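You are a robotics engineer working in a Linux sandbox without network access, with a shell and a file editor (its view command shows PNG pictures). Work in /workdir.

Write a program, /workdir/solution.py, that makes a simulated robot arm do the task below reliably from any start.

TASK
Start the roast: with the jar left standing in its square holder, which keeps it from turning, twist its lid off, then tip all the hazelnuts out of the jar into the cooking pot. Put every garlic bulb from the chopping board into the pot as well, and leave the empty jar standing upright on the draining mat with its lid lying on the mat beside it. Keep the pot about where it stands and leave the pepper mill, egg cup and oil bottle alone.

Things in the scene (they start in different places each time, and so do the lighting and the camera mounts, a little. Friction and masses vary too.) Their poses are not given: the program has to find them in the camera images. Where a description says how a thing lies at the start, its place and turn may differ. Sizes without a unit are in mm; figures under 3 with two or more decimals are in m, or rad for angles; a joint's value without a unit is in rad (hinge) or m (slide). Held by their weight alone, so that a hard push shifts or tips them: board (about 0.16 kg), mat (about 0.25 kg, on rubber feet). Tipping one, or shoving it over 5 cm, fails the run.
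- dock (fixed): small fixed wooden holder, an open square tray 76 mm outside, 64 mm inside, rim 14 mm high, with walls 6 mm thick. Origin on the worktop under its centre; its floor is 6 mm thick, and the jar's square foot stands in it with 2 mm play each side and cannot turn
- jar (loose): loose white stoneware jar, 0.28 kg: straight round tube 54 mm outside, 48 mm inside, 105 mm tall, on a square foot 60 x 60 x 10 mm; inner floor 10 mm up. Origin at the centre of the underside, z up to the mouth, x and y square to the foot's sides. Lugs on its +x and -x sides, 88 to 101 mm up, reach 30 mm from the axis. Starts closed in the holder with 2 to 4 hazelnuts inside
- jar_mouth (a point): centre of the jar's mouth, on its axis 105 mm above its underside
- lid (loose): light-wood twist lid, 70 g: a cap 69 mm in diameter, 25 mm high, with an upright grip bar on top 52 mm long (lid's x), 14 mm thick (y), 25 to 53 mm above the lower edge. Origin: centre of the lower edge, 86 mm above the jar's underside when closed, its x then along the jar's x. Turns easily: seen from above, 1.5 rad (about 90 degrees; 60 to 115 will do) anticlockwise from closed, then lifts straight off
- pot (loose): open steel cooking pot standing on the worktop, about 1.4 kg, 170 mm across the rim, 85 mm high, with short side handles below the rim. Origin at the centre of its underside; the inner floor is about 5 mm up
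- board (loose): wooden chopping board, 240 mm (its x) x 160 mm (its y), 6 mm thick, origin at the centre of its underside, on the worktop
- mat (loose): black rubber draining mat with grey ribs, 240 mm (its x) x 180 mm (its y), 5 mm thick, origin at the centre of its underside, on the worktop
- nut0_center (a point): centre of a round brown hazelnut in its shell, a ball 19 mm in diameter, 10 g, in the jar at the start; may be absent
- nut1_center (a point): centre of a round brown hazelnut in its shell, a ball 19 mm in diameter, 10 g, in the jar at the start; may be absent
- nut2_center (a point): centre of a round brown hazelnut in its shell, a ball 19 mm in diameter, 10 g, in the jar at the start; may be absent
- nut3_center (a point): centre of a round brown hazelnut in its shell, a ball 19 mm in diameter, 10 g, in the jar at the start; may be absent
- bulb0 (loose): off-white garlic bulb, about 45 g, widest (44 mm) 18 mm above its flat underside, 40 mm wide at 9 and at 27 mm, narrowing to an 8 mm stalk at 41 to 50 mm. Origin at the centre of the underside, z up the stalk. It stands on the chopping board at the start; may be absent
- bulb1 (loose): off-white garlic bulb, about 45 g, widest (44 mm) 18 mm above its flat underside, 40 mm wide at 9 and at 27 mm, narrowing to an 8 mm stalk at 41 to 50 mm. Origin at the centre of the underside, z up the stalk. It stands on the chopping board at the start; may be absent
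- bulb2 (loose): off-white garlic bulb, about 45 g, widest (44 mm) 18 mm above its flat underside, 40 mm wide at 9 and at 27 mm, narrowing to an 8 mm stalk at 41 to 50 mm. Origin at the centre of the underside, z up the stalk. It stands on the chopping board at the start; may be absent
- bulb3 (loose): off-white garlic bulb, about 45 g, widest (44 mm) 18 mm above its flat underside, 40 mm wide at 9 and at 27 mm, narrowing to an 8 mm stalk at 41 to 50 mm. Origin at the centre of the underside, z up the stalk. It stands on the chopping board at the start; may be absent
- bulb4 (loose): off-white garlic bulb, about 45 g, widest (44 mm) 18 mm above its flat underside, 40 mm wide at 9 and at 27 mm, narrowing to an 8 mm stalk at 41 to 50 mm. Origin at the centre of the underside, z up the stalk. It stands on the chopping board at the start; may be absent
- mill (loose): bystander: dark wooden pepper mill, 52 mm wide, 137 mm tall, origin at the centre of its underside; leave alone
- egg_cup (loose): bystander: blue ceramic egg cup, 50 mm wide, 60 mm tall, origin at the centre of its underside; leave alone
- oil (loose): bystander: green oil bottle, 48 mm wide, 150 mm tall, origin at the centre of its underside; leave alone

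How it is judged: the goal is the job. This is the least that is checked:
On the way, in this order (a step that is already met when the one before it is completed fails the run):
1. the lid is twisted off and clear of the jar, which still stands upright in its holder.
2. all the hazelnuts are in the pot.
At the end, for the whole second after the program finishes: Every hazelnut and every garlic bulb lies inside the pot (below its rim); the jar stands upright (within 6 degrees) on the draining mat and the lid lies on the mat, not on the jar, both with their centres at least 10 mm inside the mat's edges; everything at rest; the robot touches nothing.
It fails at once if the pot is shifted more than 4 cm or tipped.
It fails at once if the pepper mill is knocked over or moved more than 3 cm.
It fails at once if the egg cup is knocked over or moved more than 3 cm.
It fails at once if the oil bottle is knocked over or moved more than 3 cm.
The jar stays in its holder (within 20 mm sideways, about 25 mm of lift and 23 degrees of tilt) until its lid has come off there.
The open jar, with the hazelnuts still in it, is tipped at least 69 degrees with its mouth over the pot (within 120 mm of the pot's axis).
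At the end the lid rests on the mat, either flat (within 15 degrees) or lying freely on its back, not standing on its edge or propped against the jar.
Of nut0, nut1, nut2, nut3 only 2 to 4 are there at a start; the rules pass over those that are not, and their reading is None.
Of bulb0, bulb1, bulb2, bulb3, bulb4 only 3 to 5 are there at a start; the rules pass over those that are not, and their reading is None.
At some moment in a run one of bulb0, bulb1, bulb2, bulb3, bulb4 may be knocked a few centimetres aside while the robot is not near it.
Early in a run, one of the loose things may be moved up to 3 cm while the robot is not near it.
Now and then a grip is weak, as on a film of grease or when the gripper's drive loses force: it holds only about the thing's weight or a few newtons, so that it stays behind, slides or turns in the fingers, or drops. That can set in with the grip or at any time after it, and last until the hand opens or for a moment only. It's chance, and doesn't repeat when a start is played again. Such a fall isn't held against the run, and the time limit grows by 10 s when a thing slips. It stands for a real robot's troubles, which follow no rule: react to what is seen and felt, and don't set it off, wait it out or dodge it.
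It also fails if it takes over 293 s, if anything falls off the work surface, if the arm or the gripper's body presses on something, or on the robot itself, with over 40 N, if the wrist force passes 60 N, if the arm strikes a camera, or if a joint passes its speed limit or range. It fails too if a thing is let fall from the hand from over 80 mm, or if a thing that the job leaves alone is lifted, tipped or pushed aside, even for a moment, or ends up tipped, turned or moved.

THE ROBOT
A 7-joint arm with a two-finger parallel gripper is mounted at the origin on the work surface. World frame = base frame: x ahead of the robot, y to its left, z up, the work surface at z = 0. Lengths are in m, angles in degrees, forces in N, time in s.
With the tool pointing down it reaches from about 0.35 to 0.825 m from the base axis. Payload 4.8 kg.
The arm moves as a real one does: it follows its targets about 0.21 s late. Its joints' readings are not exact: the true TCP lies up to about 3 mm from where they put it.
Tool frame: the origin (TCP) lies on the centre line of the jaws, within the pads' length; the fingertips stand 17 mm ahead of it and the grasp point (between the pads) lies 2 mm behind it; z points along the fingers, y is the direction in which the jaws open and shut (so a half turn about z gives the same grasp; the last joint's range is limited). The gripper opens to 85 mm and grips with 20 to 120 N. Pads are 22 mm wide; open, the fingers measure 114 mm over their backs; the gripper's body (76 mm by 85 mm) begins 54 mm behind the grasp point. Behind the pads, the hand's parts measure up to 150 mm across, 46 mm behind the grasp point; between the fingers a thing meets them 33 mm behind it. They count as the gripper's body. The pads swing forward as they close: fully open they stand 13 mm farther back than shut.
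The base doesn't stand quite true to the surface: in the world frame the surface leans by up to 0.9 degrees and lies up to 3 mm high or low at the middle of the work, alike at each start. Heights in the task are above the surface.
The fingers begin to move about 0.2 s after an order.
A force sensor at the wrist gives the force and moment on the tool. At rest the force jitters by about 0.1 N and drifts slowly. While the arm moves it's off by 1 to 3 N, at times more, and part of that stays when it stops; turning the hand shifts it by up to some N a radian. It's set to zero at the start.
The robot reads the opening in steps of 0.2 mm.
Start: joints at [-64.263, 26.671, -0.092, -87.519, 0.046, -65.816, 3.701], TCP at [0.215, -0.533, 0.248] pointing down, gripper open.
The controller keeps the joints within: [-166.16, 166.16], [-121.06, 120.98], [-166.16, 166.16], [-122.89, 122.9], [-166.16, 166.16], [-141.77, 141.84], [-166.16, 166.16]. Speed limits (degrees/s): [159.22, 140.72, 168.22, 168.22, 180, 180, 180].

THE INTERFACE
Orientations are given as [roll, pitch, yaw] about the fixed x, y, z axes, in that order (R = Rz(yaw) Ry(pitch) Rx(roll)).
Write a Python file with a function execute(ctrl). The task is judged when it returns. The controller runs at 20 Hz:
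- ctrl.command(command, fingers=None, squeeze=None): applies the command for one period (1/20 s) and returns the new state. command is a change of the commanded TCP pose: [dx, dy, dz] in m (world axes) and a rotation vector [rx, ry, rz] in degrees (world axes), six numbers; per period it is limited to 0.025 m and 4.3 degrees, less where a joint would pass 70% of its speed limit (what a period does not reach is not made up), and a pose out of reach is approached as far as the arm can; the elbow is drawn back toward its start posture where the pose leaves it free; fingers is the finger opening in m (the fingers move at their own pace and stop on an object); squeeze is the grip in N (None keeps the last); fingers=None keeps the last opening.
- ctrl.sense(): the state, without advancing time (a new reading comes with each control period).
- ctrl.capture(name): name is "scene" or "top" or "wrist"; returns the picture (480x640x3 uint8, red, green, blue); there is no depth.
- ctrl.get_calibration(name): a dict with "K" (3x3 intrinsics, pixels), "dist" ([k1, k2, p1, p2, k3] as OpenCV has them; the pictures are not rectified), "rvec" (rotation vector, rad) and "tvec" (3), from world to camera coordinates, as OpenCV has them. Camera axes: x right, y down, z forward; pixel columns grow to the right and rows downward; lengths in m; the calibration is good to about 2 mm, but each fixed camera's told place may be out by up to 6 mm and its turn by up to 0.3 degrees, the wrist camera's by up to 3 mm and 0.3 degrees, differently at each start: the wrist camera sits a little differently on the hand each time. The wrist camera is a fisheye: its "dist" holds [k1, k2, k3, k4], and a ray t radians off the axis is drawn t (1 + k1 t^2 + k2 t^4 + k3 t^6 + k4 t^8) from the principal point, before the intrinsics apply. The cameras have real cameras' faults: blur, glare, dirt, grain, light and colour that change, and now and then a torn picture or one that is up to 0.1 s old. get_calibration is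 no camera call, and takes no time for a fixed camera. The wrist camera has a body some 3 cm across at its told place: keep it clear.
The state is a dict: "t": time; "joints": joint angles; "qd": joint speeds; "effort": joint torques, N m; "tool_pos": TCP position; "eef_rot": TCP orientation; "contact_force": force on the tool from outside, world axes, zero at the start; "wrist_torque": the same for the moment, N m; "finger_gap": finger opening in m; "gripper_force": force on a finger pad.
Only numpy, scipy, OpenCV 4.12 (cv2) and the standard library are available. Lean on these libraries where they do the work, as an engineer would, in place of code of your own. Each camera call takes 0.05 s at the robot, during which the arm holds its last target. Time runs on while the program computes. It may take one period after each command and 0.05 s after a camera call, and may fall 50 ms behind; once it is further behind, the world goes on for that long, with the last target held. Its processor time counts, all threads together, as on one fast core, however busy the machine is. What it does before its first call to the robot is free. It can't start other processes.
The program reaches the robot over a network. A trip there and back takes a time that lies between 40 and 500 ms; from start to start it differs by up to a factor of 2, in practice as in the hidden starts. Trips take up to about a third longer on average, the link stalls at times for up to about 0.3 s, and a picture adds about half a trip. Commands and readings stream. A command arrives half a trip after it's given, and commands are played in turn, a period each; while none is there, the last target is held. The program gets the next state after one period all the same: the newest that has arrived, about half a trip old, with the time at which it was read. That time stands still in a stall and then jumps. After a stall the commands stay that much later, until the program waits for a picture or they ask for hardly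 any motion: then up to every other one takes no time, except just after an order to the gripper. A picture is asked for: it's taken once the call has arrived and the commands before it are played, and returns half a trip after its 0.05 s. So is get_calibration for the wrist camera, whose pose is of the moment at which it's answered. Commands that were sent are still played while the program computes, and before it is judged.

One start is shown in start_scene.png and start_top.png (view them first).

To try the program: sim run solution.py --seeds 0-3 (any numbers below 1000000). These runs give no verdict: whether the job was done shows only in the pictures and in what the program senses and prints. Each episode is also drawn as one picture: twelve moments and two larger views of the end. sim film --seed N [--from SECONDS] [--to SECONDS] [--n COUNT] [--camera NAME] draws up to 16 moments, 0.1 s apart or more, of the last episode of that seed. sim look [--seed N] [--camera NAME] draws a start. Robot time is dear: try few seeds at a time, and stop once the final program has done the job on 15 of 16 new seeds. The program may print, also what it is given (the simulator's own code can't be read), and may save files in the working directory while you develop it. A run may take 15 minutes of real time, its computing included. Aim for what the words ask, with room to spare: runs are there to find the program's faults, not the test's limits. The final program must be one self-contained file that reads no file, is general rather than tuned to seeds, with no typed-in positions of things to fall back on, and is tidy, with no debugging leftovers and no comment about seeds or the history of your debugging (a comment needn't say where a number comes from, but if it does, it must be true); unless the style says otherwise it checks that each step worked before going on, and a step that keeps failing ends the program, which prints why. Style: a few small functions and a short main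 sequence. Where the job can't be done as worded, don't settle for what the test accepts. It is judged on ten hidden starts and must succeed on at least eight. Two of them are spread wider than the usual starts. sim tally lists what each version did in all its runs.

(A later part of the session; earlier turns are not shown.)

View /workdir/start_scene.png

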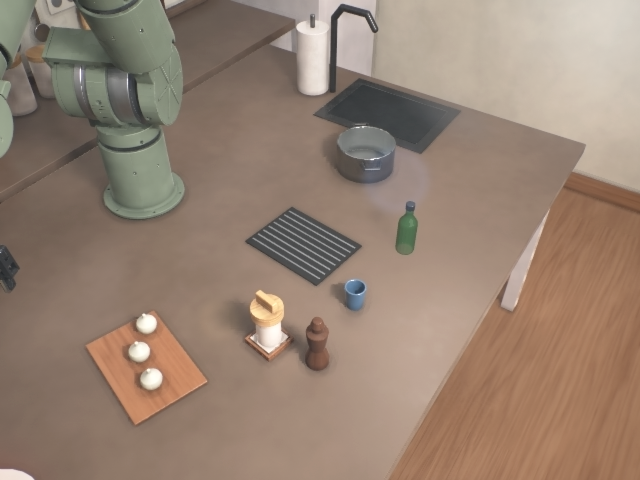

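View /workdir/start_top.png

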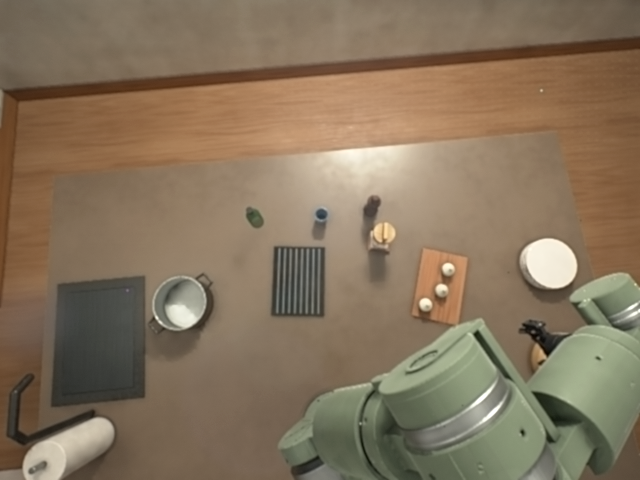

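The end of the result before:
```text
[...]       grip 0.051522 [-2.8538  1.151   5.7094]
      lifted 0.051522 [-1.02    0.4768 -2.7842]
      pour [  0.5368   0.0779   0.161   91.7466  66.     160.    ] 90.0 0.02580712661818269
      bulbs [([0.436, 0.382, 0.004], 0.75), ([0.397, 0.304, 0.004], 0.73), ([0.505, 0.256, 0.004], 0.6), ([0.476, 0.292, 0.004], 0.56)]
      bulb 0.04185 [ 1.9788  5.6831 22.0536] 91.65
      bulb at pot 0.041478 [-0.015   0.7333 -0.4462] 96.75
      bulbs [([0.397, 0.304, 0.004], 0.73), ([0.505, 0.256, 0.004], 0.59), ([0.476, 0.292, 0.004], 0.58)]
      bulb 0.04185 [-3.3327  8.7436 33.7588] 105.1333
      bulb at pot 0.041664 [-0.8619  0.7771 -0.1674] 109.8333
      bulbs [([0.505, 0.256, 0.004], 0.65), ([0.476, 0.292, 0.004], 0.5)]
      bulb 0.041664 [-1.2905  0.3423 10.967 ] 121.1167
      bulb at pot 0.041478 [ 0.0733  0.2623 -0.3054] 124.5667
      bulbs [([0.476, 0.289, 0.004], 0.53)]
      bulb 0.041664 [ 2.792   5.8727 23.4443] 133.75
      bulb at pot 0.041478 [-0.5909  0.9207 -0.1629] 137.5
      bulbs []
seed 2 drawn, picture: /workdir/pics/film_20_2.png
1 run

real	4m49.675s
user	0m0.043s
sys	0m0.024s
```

```bash
cd /workdir; cat > sheet.py <<'E'
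import pickle,sys,cv2,numpy as np
log,pics=pickle.load(open(sys.argv[1],'rb'))
idx=[int(a) for a in sys.argv[2:]] or [i for i,p in enumerate(pics) if p[0]=='wrist']
ims=[]
for i in idx:
    im=pics[i][1][...,::-1].copy(); cv2.putText(im,f"{i} t={pics[i][3]['t']:.1f}",(5,25),0,.8,(0,255,255),2); ims.append(im if len(idx)<=6 else cv2.resize(im,(400,300),interpolation=cv2.INTER_AREA))
n=2 if len(idx)<=6 else 4
while len(ims)%n: ims.append(0*ims[0])
cv2.imwrite('m.png',np.vstack([np.hstack(ims[i:i+n]) for i in range(0,len(ims),n)]))
E
python3 sheet.py d/r1799220986535.pkl
```

View /workdir/m.png

View /workdir/pics/film_20_2.png

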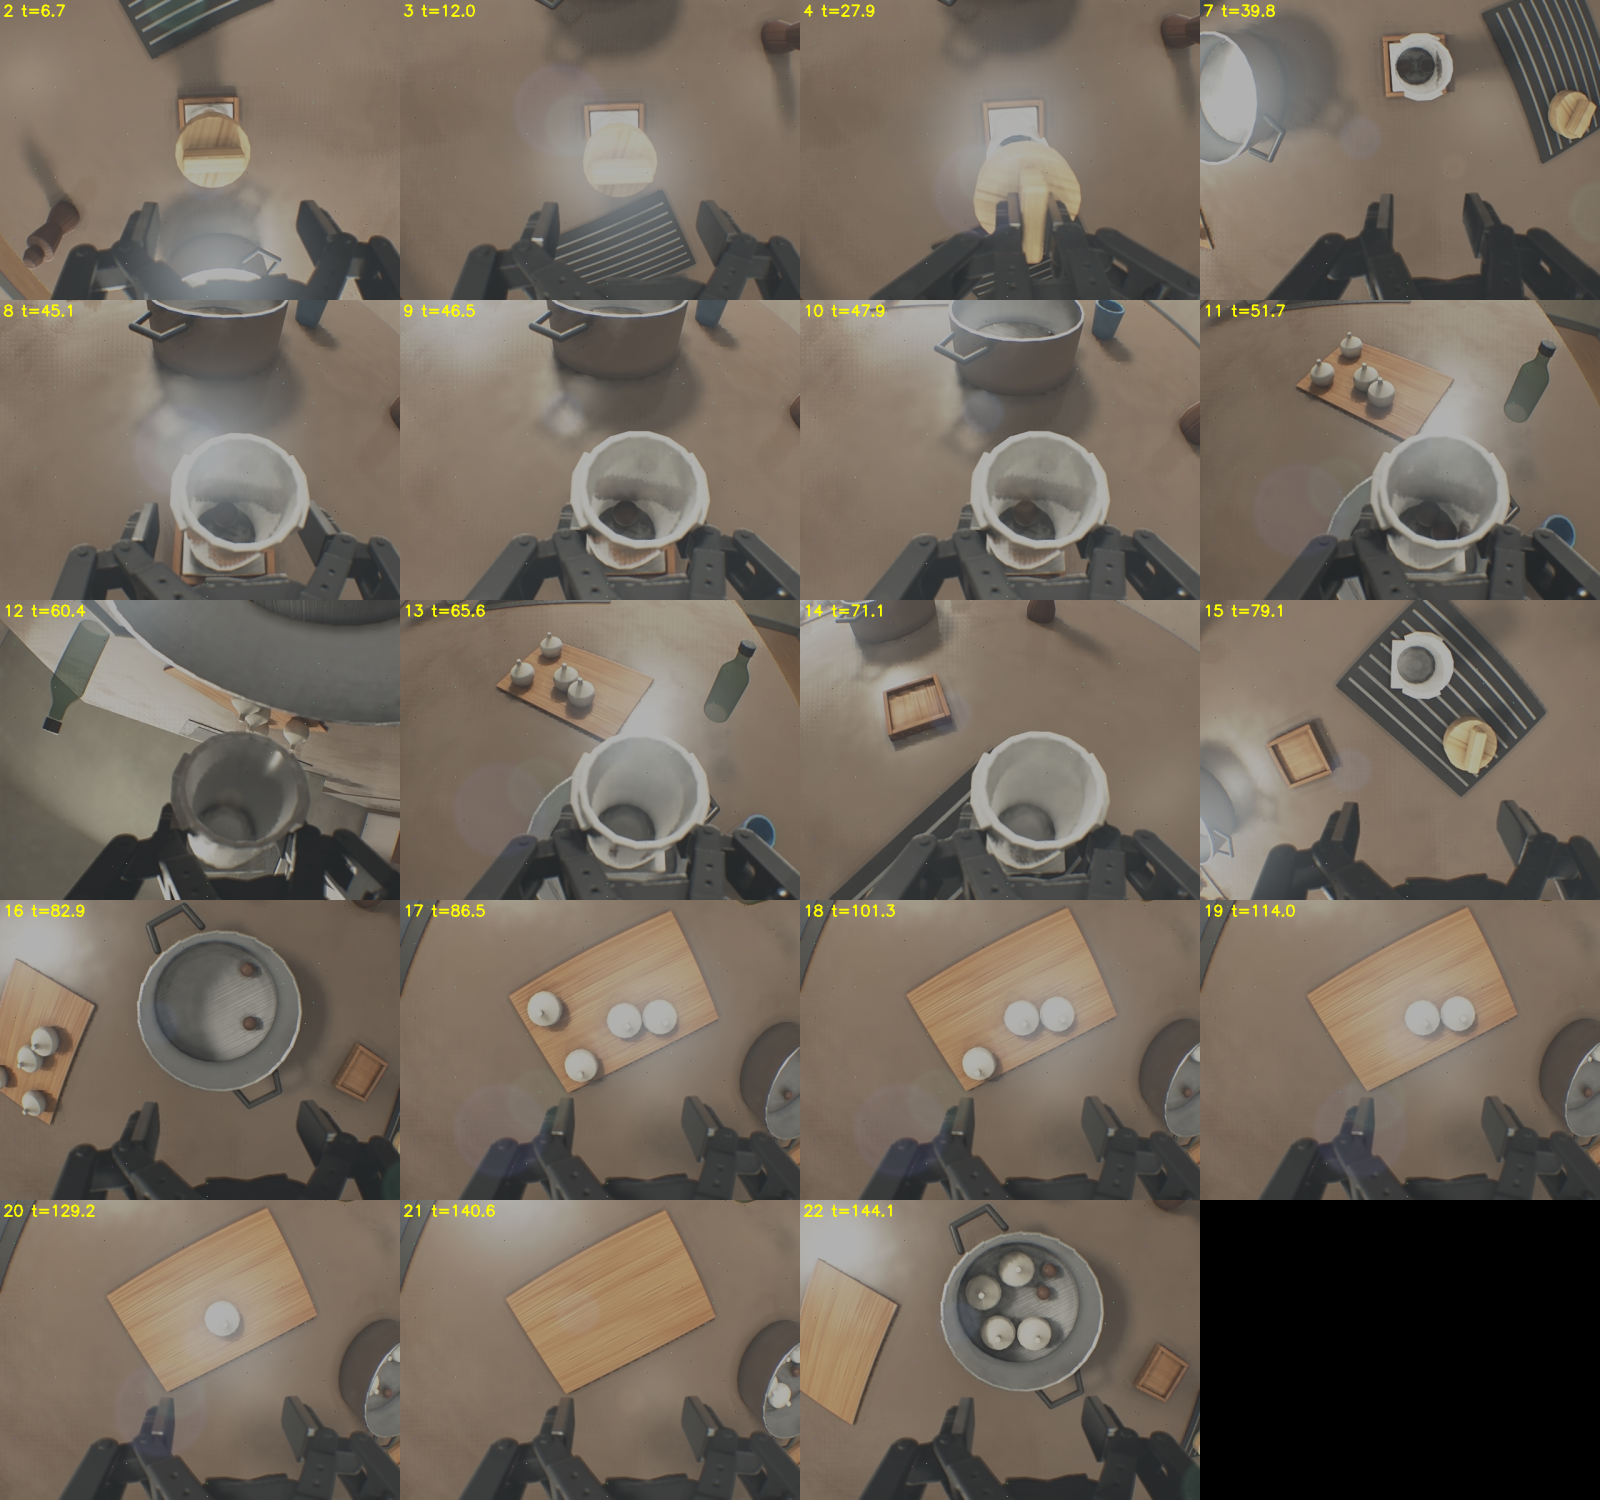

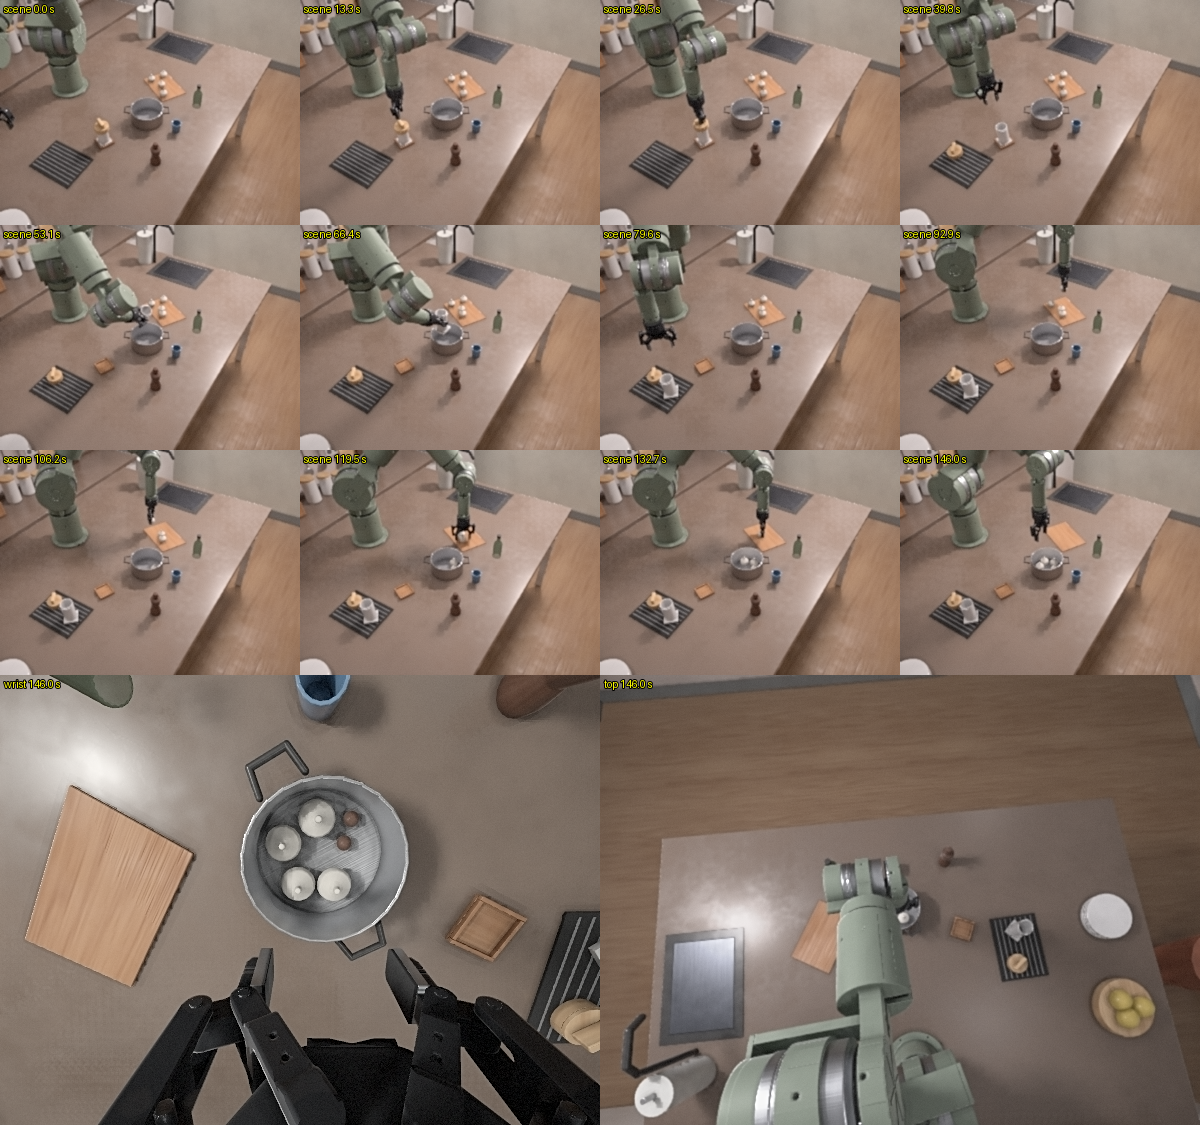

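```bash
cd /workdir; cat > tr.py <<'E'
import pickle,sys,numpy as np
np.set_printoptions(suppress=True,linewidth=200)
log,pics=pickle.load(open(sys.argv[1],'rb'))
if len(sys.argv)>2:
    a,b,n=float(sys.argv[2]),float(sys.argv[3]),int(sys.argv[4])
    for s in [s for s in log if a<=s['t']<=b][::n]: print(round(s['t'],2),(s['tool_pos']*1e3).round(1),s['eef_rot'].round(1),'F',s['contact_force'].round(1),'M',s['wrist_torque'].round(2),round(s['finger_gap']*1e3,1),round(s['gripper_force'],1),s.get('fingers'))
else:
    J=np.array([s['joints'] for s in log]); print(J.min(0).round(),J.max(0).round())
    lim=np.array([159,141,168,168,180,180,180]); last=-9
    for s in log:
        v=np.abs(s['qd']/lim); F=np.linalg.norm(s['contact_force'])
        if (v.max()>.6 or F>8) and s['t']>last+1: last=s['t']; print(round(last,1),v.argmax(),v.max().round(2),s['contact_force'].round(1),s['tool_pos'].round(3))
E
f=d/r1799220986535.pkl; python3 tr.py $f; python3 tr.py $f 102.5 106.2 2; echo; python3 tr.py $f 17 28 6; echo;  python3 tr.py $f 45 48 3; echo; python3 tr.py $f 52 75 10
```

```text
[ -83.   11.  -22. -119.   -5.  -81. -136.] [ 45.  54.  40. -79.  48. -33.  92.]
17.8 2 0.0 [-0.6  1.4  8.1] [ 0.457 -0.226  0.13 ]
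40.9 6 0.62 [-0.3  1.1 -0.4] [ 0.403 -0.201  0.204]
45.7 2 0.0 [-3.7  4.7 25.1] [ 0.456 -0.227  0.06 ]
46.8 0 0.0 [-0.9 -2.7 13.3] [ 0.457 -0.227  0.06 ]
76.4 6 0.61 [1.  1.5 0.8] [ 0.395 -0.402  0.202]
91.4 2 0.0 [-4.   1.7 29.3] [0.436 0.38  0.026]
104.9 1 0.0 [-3.   1.1 35.3] [0.395 0.305 0.026]
120.9 4 0.01 [-5.7 -0.6 21.6] [0.505 0.256 0.027]
133.5 2 0.0 [-3.4  2.7 30.2] [0.479 0.291 0.028]
102.53 [404.2 303.3  96.3] [179.9   0.4  23.9] F [ 0.2  2.2 -1. ] M [0.   0.03 0.  ] 68.1 0.0 None
102.63 [399.4 303.9  85.7] [179.9   0.5  23.2] F [ 0.2  0.7 -0.8] M [0.01 0.02 0.  ] 68.1 0.0 None
102.73 [397.9 304.1  82.3] [179.9   0.4  22.8] F [-0.1  0.9  0.2] M [-0.    0.01 -0.  ] 68.1 0.0 None
102.83 [398.  304.1  81.8] [180.    0.2  22.6] F [-0.2  0.7 -0.1] M [-0.01 -0.01  0.  ] 68.1 0.0 None
102.93 [397.9 304.   81.6] [180.    0.1  22.5] F [-0.5  0.9  0.2] M [-0.01 -0.   -0.  ] 68.1 0.0 None
103.03 [397.7 303.9  81.5] [180.    0.1  22.4] F [-0.3  0.7  0.1] M [-0.01 -0.    0.  ] 68.1 0.0 None
103.13 [397.5 304.1  81.5] [-180.     0.1   22.4] F [-0.4  0.7  0.2] M [-0.01  0.   -0.01] 68.1 0.0 None
103.23 [397.2 304.4  81.4] [-180.     0.    22.4] F [-0.8  0.9 -0. ] M [-0.01  0.    0.  ] 68.1 0.0 None
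103.33 [397.2 304.8  81.2] [-180.    -0.1   22.4] F [-0.4  1.1 -0.2] M [-0.01  0.    0.  ] 68.1 0.0 None
103.43 [397.9 305.7  80.5] [-179.9   -0.3   22.4] F [-0.5  0.9 -0.1] M [-0.01  0.    0.  ] 68.1 0.0 None
103.53 [398.3 306.1  77. ] [-179.8   -0.4   22.3] F [-0.4  1.4  0.6] M [-0.01 -0.01 -0.  ] 68.1 0.0 None
103.63 [397.8 305.7  69.8] [-179.9   -0.3   22.4] F [-0.4  1.9  0.1] M [-0.  0. -0.] 68.1 0.0 None
103.73 [396.8 304.6  60.4] [-180.    -0.1   22.4] F [0.8 1.1 0.3] M [-0.02  0.   -0.  ] 68.1 0.0 None
103.83 [396.1 303.8  51.3] [179.9   0.1  22.4] F [-0.4  1.3  0. ] M [-0.01  0.   -0.  ] 68.1 0.0 None
103.93 [395.9 303.5  43.3] [179.9   0.1  22.4] F [ 0.4 -0.5 -0.1] M [-0.01 -0.   -0.01] 68.1 0.0 None
104.03 [396.1 303.5  36.8] [179.9   0.1  22.4] F [0.5 0.5 0.1] M [-0.01 -0.    0.  ] 68.1 0.0 None
104.13 [396.2 303.5  31.8] [179.9   0.1  22.4] F [0.2 0.6 0.4] M [-0.01 -0.    0.  ] 68.1 0.0 None
104.23 [396.1 303.9  28.5] [179.9   0.1  22.5] F [-0.4  1.2  0.2] M [-0.02 -0.    0.  ] 68.1 0.0 None
104.33 [396.  304.6  26.9] [180.    0.   22.5] F [-0.7  1.3 -0.3] M [-0.01  0.01 -0.  ] 68.1 0.0 None
104.43 [396.1 305.   26.7] [-180.    -0.    22.5] F [-0.2  0.8  0.2] M [-0.   -0.01  0.  ] 68.1 0.0 0
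104.53 [396.1 305.2  26.6] [-180.    -0.    22.5] F [-0.2  1.2  0.2] M [-0.01 -0.    0.  ] 68.1 0.0 None
104.63 [396.  305.3  26.6] [-179.9   -0.    22.5] F [-0.1  1.2 -0.1] M [-0.01  0.   -0.  ] 68.1 0.0 None
104.73 [395.8 305.3  26.4] [-179.9   -0.    22.5] F [-0.2  1.  -0.1] M [-0.01  0.    0.  ] 61.0 0.0 None
104.83 [395.5 305.2  25.9] [-179.9    0.1   22.5] F [-0.3  1.2 -0.2] M [-0.   -0.01  0.  ] 46.1 0.0 None
104.93 [395.4 305.2  25.7] [-179.9    0.1   22.5] F [-4.5  4.3 35.8] M [ 0.7   0.86 -0.01] 41.9 26.1 None
105.03 [395.5 305.1  25.8] [-179.9    0.1   22.5] F [-3.7  6.8 34.5] M [1.12 0.71 0.  ] 41.9 26.0 None
105.13 [395.4 305.1  25.8] [-179.9    0.1   22.5] F [-3.3  8.7 33.8] M [1.53 0.64 0.  ] 41.9 26.1 None
105.23 [395.4 304.9  25.8] [-179.9    0.1   22.5] F [-3.1  8.2 32. ] M [1.39 0.6  0.02] 41.9 25.9 None
105.33 [395.5 304.6  25.8] [-179.9    0.1   22.4] F [-3.2  7.4 29.7] M [1.24 0.64 0.04] 41.9 26.3 None
105.43 [395.7 304.2  25.9] [-179.9    0.1   22.4] F [-3.8  6.8 26.1] M [1.09 0.7  0.03] 41.9 26.8 None
105.53 [394.9 302.4  26.8] [180.    0.3  22.3] F [-0.4  1.4 -0.7] M [ 0.02 -0.03 -0.  ] 41.7 30.4 None
105.63 [392.  298.5  32.8] [179.8   0.9  22.2] F [ 0.2  0.8 -1.4] M [-0.02 -0.   -0.  ] 41.7 30.4 None
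105.73 [392.1 298.7  46.3] [179.8   0.8  22.2] F [-0.9  0.2 -0.6] M [-0.03  0.01 -0.01] 41.7 30.4 None
105.83 [395.6 303.4  63.2] [-179.9    0.1   22.3] F [1.6 1.1 0.1] M [ 0.01 -0.01 -0.01] 41.7 30.4 None
105.93 [398.2 307.   75.3] [-179.6   -0.5   22.3] F [-0.5  2.4  0.2] M [ 0.   -0.02 -0.  ] 41.7 30.4 None
106.03 [397.3 306.9  79.4] [-179.6   -0.4   22.3] F [ 0.3  1.6 -0.6] M [ 0.   -0.01  0.  ] 41.7 30.4 None
106.13 [395.  304.1  81.5] [-179.9    0.2   22.4] F [-0.5  1.7 -1.1] M [-0.01  0.   -0.  ] 41.7 30.4 None

17.04 [ 456.8 -225.8  129.5] [-180.     0.2  -23.7] F [0.2 0.3 0.1] M [-0. -0.  0.] 45.0 0.0 None
17.34 [ 456.7 -226.   128.5] [180.    0.2 -23.7] F [-0.   0.5  0.2] M [-0.01 -0.    0.  ] 45.0 0.0 None
17.64 [ 457.3 -226.3  130.1] [180.   -0.  -23.7] F [-0.2  0.2 -0. ] M [-0. -0. -0.] 30.5 0.0 None
17.94 [ 457.5 -226.3  130.4] [180.   -0.  -23.7] F [-0.   0.9  7.6] M [ 0.25 -0.06  0.01] 13.6 28.2 None
18.24 [ 457.4 -226.3  130.4] [180.   -0.  -23.6] F [1.3 0.4 5.5] M [ 0.06 -0.27 -0.02] 13.6 27.9 None
18.54 [ 457.7 -226.6  130.4] [180.   -0.1 -22.1] F [0.3 0.7 8.2] M [ 0.16 -0.12 -0.04] 13.6 28.3 None
18.84 [ 457.7 -226.4  130.5] [180.   -0.1 -16. ] F [1.2 0.5 4.4] M [ 0.07 -0.14 -0.03] 13.6 27.8 None
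19.14 [ 457.6 -226.4  130.5] [180.   -0.   -8.7] F [ 0.7 -0.1  3.1] M [ 0.03 -0.13 -0.02] 13.6 27.6 None
19.44 [ 457.5 -226.3  130.5] [180.   -0.   -1.2] F [0.5 0.5 1.7] M [ 0.   -0.12 -0.02] 13.6 27.5 None
19.74 [ 457.4 -226.3  130.6] [180.   -0.    6.2] F [-0.3  0.6  1.6] M [-0.02 -0.1  -0.01] 13.6 27.4 None
20.04 [ 457.4 -226.3  130.6] [180.   -0.   13.7] F [-0.1  0.7  1. ] M [-0.02 -0.07 -0.01] 13.6 27.2 None
20.34 [ 457.3 -226.3  130.6] [180.   -0.   21.1] F [ 0.2 -0.1 -0. ] M [-0.02 -0.04 -0.  ] 13.6 27.1 None
20.64 [ 457.2 -226.2  130.7] [-180.     0.    28.6] F [-0.4  1.4 -0.6] M [-0.01 -0.   -0.  ] 13.6 27.0 None
20.94 [ 457.3 -226.2  130.8] [-180.   -0.   36.] F [-0.7  0.3 -0.7] M [-0.  0. -0.] 13.6 27.0 None
21.24 [ 457.2 -226.2  130.8] [-180.    -0.    43.5] F [-1.1  1.8 -0.9] M [-0.01  0.    0.01] 13.6 27.0 None
21.54 [ 457.3 -226.2  130.9] [-180.   -0.   51.] F [-0.6  0.9 -1.1] M [-0.01 -0.01  0.01] 13.6 27.0 None
21.84 [ 457.2 -226.2  131. ] [-180.    -0.    58.3] F [ 0.1  0.1 -1. ] M [-0.01 -0.01  0.  ] 13.6 27.0 None
22.14 [ 457.1 -226.3  131.1] [-180.    -0.    62.7] F [-0.6  1.1 -0.3] M [ 0.03 -0.03  0.01] 13.6 27.0 None
22.44 [ 454.1 -226.6  131.7] [-180.     0.1   63.3] F [-1.   0.3 -0.9] M [-0.02 -0.04 -0.  ] 13.6 27.0 None
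22.74 [ 457.4 -226.4  131.1] [179.9   0.   63.4] F [-1.1 -0.2 -0.4] M [-0.16  0.04  0.  ] 13.6 27.0 None
23.04 [ 457.9 -226.5  131. ] [179.9  -0.   63.3] F [-1.5  0.7 -0.9] M [-0.04  0.12  0.01] 13.6 27.0 None
23.34 [ 457.5 -226.3  131.2] [180.   -0.   63.3] F [-0.7  0.4 -0.3] M [-0.08  0.    0.01] 13.6 27.0 None
23.64 [ 457.3 -226.2  131.1] [180.   -0.   63.3] F [-0.9  0.3 -0.8] M [-0.09 -0.    0.  ] 13.6 27.0 None
23.94 [ 457.3 -226.3  131.1] [180.   -0.   63.3] F [-1.  -0.  -0.6] M [-0.09 -0.    0.01] 13.6 27.0 None
24.24 [ 457.1 -226.2  132. ] [-180.     0.    63.3] F [-0.8  0.4 -0.5] M [-0.1   0.02  0.  ] 13.6 27.0 None
24.54 [ 456.5 -226.   134. ] [-179.8    0.    63.3] F [-0.8 -0.1 -0.4] M [-0.15  0.03  0.01] 13.6 27.0 None
24.84 [ 457.  -226.1  137.2] [-179.9    0.    63.3] F [-1.1  0.7 -0.8] M [-0.09  0.02  0.  ] 13.6 27.0 None
25.14 [ 457.5 -226.3  138.7] [179.9  -0.   63.3] F [-0.7  0.8 -0.8] M [-0.07  0.03  0.  ] 13.6 27.0 None
25.44 [ 457.8 -226.4  139.6] [179.8  -0.   63.3] F [-0.9  0.7 -0.9] M [-0.05  0.01  0.  ] 13.6 27.0 None
25.74 [ 457.8 -226.4  139.4] [179.8  -0.   63.3] F [-0.8  0.6 -0.2] M [-0.04  0.    0.  ] 13.6 27.0 None
26.04 [ 457.  -226.1  138.1] [-179.9    0.    63.3] F [-1.   0.5 -0.7] M [-0.09  0.01  0.01] 13.6 27.0 None
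26.34 [ 455.8 -225.8  141. ] [-179.6    0.    63.3] F [-1.   0.1 -1.6] M [-0.14  0.03  0.01] 13.6 27.0 None
26.64 [ 457.4 -226.2  155.7] [180.   -0.   63.3] F [-0.2  0.6 -0.8] M [-0.01 -0.01  0.  ] 13.6 27.0 None
26.94 [ 457.  -226.1  170.9] [-179.9   -0.    63.3] F [-1.4  0.7 -1.8] M [-0.   -0.01  0.  ] 13.6 27.0 None
27.24 [ 457.7 -226.1  193. ] [179.9  -0.1  63.3] F [-0.5  1.  -2.2] M [-0. -0.  0.] 13.6 27.0 None
27.54 [ 457.8 -226.1  206.8] [179.9  -0.1  63.3] F [-0.7  0.8 -0.7] M [-0.01 -0.   -0.  ] 13.6 27.0 None

45.23 [ 457.4 -226.2   60.3] [179.9 -50.   68.9] F [-1.7  0.2  0.6] M [-0.49  0.18 -0.01] 85.0 0.0 0
45.38 [ 457.1 -226.3   60.1] [179.9 -50.   68.9] F [-1.2  0.4  0.4] M [-0.49  0.18 -0.01] 85.0 0.0 None
45.53 [ 456.9 -226.8   60.2] [180.  -50.   68.8] F [-1.2  0.1  0.2] M [-0.49  0.19 -0.  ] 78.3 0.0 None
45.68 [ 456.6 -227.3   60.1] [-180.   -50.    68.7] F [-0.8  0.1  0.3] M [-0.49  0.19 -0.01] 57.3 0.0 None
45.83 [ 456.6 -227.4   60.2] [180.  -50.   68.7] F [-5.3  1.2 15.8] M [ 1.53 -0.18  0.56] 51.5 70.5 None
45.98 [ 456.7 -227.4   60.3] [180.  -50.   68.7] F [-2.9  1.2  5.7] M [0.19 0.05 0.24] 51.5 71.9 None
46.13 [ 456.7 -227.5   60.3] [180.  -50.   68.7] F [-1.2 -0.   7. ] M [ 0.16 -0.27 -0.05] 51.5 72.6 None
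46.28 [ 456.7 -227.5   60.3] [180.  -50.   68.7] F [-0.7  0.9  7.1] M [ 0.36 -0.35  0.04] 51.5 72.4 None
46.72 [ 456.6 -227.4   60.3] [180.  -50.   68.7] F [-0.9 -2.6 13.5] M [ 0.69 -0.72 -0.14] 51.5 73.3 None
46.87 [ 456.6 -227.3   60.3] [180.  -50.1  68.7] F [-0.3 -2.5 11.5] M [ 0.44 -0.73 -0.25] 51.5 73.1 None
47.02 [ 456.5 -226.9   60.3] [-179.8  -50.1   68.4] F [ 0.9 -0.9  4.9] M [-0.23 -0.46 -0.24] 51.5 72.6 None
47.17 [ 456.1 -227.1   64.2] [-179.6  -50.    68.2] F [ 6.9 -2.1 -6.1] M [-1.79 -1.07 -1.56] 51.5 73.3 None
47.32 [ 455.1 -227.7   75.5] [-179.7  -49.8   68.5] F [-0.6  0.5 -3.2] M [-0.88  0.34 -0.  ] 51.5 73.7 None
47.47 [ 455.  -229.    85.1] [180.  -49.6  68.9] F [-1.1  0.4 -2.3] M [-0.87  0.34 -0.01] 51.5 73.7 None
47.62 [ 456.2 -228.6   89.3] [179.8 -49.7  68.9] F [-1.   0.4 -2.8] M [-0.87  0.33 -0.02] 51.5 73.7 None

52.0 [557.1  15.8 175.3] [-179.9  -50.    91.7] F [-1.   0.8 -2.9] M [-0.98 -0.03 -0.01] 51.5 73.7 None
52.5 [551.7  17.3 181.1] [-165.4  -50.2   72.5] F [-0.7  0.2 -2.7] M [-1.   -0.05 -0.03] 51.5 73.7 None
53.0 [531.1  25.5 187.9] [-140.3  -42.4   40.3] F [ 1.2  0.5 -2.3] M [-1.05 -0.07  0.  ] 51.5 73.8 None
53.5 [517.4  36.9 183.9] [-125.   -26.6   18.7] F [-0.4 -0.1 -3.9] M [-1.12 -0.08 -0.01] 51.5 73.8 None
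54.0 [507.9  47.9 176.4] [-117.9   -9.3    6.2] F [-0.4 -0.5 -3.1] M [-1.17 -0.09 -0.01] 51.5 73.8 None
54.5 [506.1  54.1 168.2] [-115.8    1.1    1. ] F [-0.7  0.3 -3.2] M [-1.19 -0.1  -0.01] 51.5 73.7 None
55.0 [505.2  59.7 161.2] [-114.9   10.9   -3.2] F [ 0.5  0.2 -3. ] M [-1.21 -0.1  -0.01] 51.5 73.7 None
55.5 [505.6  62.8 154.8] [-115.8   20.7   -7.8] F [ 0.3  0.5 -3.5] M [-1.22 -0.11 -0.01] 51.5 73.7 None
56.0 [507.2  67.  150.6] [-117.9   30.5  -13.1] F [-1.1  0.  -3.5] M [-1.22 -0.1   0.  ] 51.5 73.7 None
56.5 [513.6  70.3 153. ] [-121.6   39.7  -19.5] F [ 0.4  0.1 -3.7] M [-1.2  -0.08 -0.01] 51.5 73.8 None
57.0 [521.2  73.  155.7] [-127.5   48.4  -28. ] F [ 0.  -0.4 -3.2] M [-1.19 -0.08 -0.  ] 51.5 73.9 None
57.5 [530.7  74.9 158.8] [-136.7   55.9  -39.6] F [-0.4  0.3 -2.5] M [-1.19 -0.06 -0.  ] 51.5 73.9 None
58.0 [537.3  81.3 162. ] [-141.8   59.2  -45.7] F [-0.4 -0.1 -3.3] M [-1.19 -0.06 -0.02] 51.5 73.9 None
58.5 [537.2  78.  159.8] [-142.4   59.2  -46.4] F [-0.1 -0.6 -3.6] M [-1.2  -0.06  0.  ] 51.5 73.9 None
59.0 [536.6  78.1 160.8] [-142.4   59.1  -46.4] F [ 0.  -0.2 -3.4] M [-1.19 -0.06 -0.01] 51.5 73.9 None
59.5 [536.4  78.2 160.4] [-142.5   59.2  -46.4] F [ 0.  -0.1 -3.5] M [-1.2  -0.06 -0.01] 51.5 73.9 None
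60.0 [536.5  78.1 160.7] [-142.4   59.2  -46.4] F [ 0.3  0.1 -3.4] M [-1.2  -0.07 -0.01] 51.5 73.9 None
60.78 [536.4  78.1 160.5] [-142.4   59.2  -46.4] F [-0.1 -0.5 -3.7] M [-1.19 -0.06 -0.01] 51.5 73.9 None
61.28 [524.6  74.7 156.7] [-127.7   48.2  -28.2] F [ 0.7  0.7 -4.4] M [-1.19 -0.07 -0.01] 51.5 73.9 None
61.78 [507.2  66.1 152.6] [-116.4   24.3   -9.8] F [-0.7  0.7 -3.9] M [-1.2  -0.09  0.  ] 51.5 73.9 None
62.28 [502.1  54.1 170.3] [-116.    -1.7    2.6] F [ 0.4 -1.3 -4.6] M [-1.14 -0.09  0.  ] 51.5 73.9 None
62.78 [506.8  41.7 181.4] [-124.7  -26.7   19.6] F [-0.5  1.1 -3. ] M [-1.09 -0.07  0.04] 51.5 74.0 None
63.28 [526.9  26.1 182.2] [-146.8  -46.    50. ] F [-3.2  0.5 -3. ] M [-1.01 -0.07  0.  ] 51.5 74.0 None
63.78 [550.4  16.  177.9] [-176.6  -50.2   87.6] F [-1.4  0.9 -3.3] M [-0.94 -0.05 -0.02] 51.5 73.9 None
64.28 [556.9  15.4 174.3] [-179.9  -49.9   91.7] F [-1.   0.6 -2.9] M [-0.93 -0.03 -0.01] 51.5 73.8 None
64.78 [557.2  15.7 175.1] [-179.9  -50.    91.7] F [-1.   0.6 -2.6] M [-0.94 -0.04 -0.  ] 51.5 73.8 None
65.28 [557.2  15.7 175.4] [-180.   -50.    91.7] F [-1.1  0.4 -2.7] M [-0.94 -0.03 -0.01] 51.5 73.8 None
66.07 [556.6  15.7 176.8] [-179.8  -50.1   91.5] F [-0.7 -0.1 -2.9] M [-0.93 -0.04 -0.02] 51.5 73.8 None
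66.57 [538.7 -71.8 200.3] [178.9 -49.5  83.7] F [ 0.5  1.5 -3.5] M [-0.91  0.12 -0.01] 51.5 73.8 None
67.07 [ 489.  -225.9  201.7] [179.5 -49.6  66.9] F [-1.4  1.8 -3.8] M [-0.85  0.37 -0.01] 51.5 73.8 None
67.57 [ 444.4 -381.3  198.6] [179.1 -49.6  51.1] F [-0.6  0.7 -2.8] M [-0.76  0.58 -0.05] 51.5 73.9 None
68.07 [ 429.8 -427.6  108.8] [-179.5  -50.2   44.7] F [-2.1  0.2 -2.9] M [-0.74  0.72 -0.  ] 51.5 73.8 None
68.57 [ 431.6 -431.2   93.1] [179.5 -49.9  45.7] F [-0.8  0.8 -2.6] M [-0.67  0.65 -0.01] 51.5 73.8 None
69.07 [ 430.6 -428.6   91.5] [-180.   -50.    45.3] F [-0.6  0.9 -2.6] M [-0.68  0.66 -0.01] 51.5 73.8 None
69.57 [ 430.6 -428.5   91.7] [-180.   -50.    45.3] F [-0.9  0.5 -2.9] M [-0.67  0.66 -0.01] 51.5 73.8 None
70.07 [ 430.7 -428.7   92. ] [-180.   -50.    45.3] F [-1.   0.3 -2.7] M [-0.67  0.66 -0.01] 51.5 73.8 None
70.57 [ 430.9 -428.8   92.2] [180.  -50.   45.3] F [-0.8  0.8 -2.7] M [-0.67  0.66 -0.01] 51.5 73.8 None
71.35 [ 430.9 -428.8   92.2] [180.  -50.   45.3] F [-0.7  0.4 -2.7] M [-0.67  0.66 -0.01] 51.5 73.8 None
71.85 [ 431.1 -429.8   91.4] [179.8 -49.9  45.5] F [-0.8  1.1 -2.6] M [-0.67  0.65 -0.01] 51.5 73.8 None
72.35 [ 430.8 -428.5   79.8] [-179.9  -50.    45.2] F [-0.5  0.4 -2.1] M [-0.67  0.66 -0.  ] 51.5 73.9 None
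72.85 [ 430.9 -428.7   70.9] [-180.   -50.    45.3] F [-1.2  0.5 -2.9] M [-0.68  0.65 -0.  ] 51.5 73.9 None
73.35 [ 431.  -429.    67.3] [179.9 -50.   45.3] F [-0.9  0.9 -2.4] M [-0.67  0.66 -0.01] 51.5 73.9 None
73.85 [ 430.6 -428.2   67.1] [-180.   -50.    45.4] F [-1.1  0.5  0.7] M [-0.37  0.36 -0.  ] 85.0 0.0 None
74.35 [ 428.7 -429.2   69.2] [-179.6  -50.1   44.8] F [-1.   1.4 -0.1] M [-0.39  0.38 -0.01] 85.0 0.0 None
74.85 [ 418.3 -438.2  123.8] [-179.5  -49.8   45.2] F [-1.   2.6 -0.3] M [-0.41  0.4   0.01] 85.0 0.0 None
```

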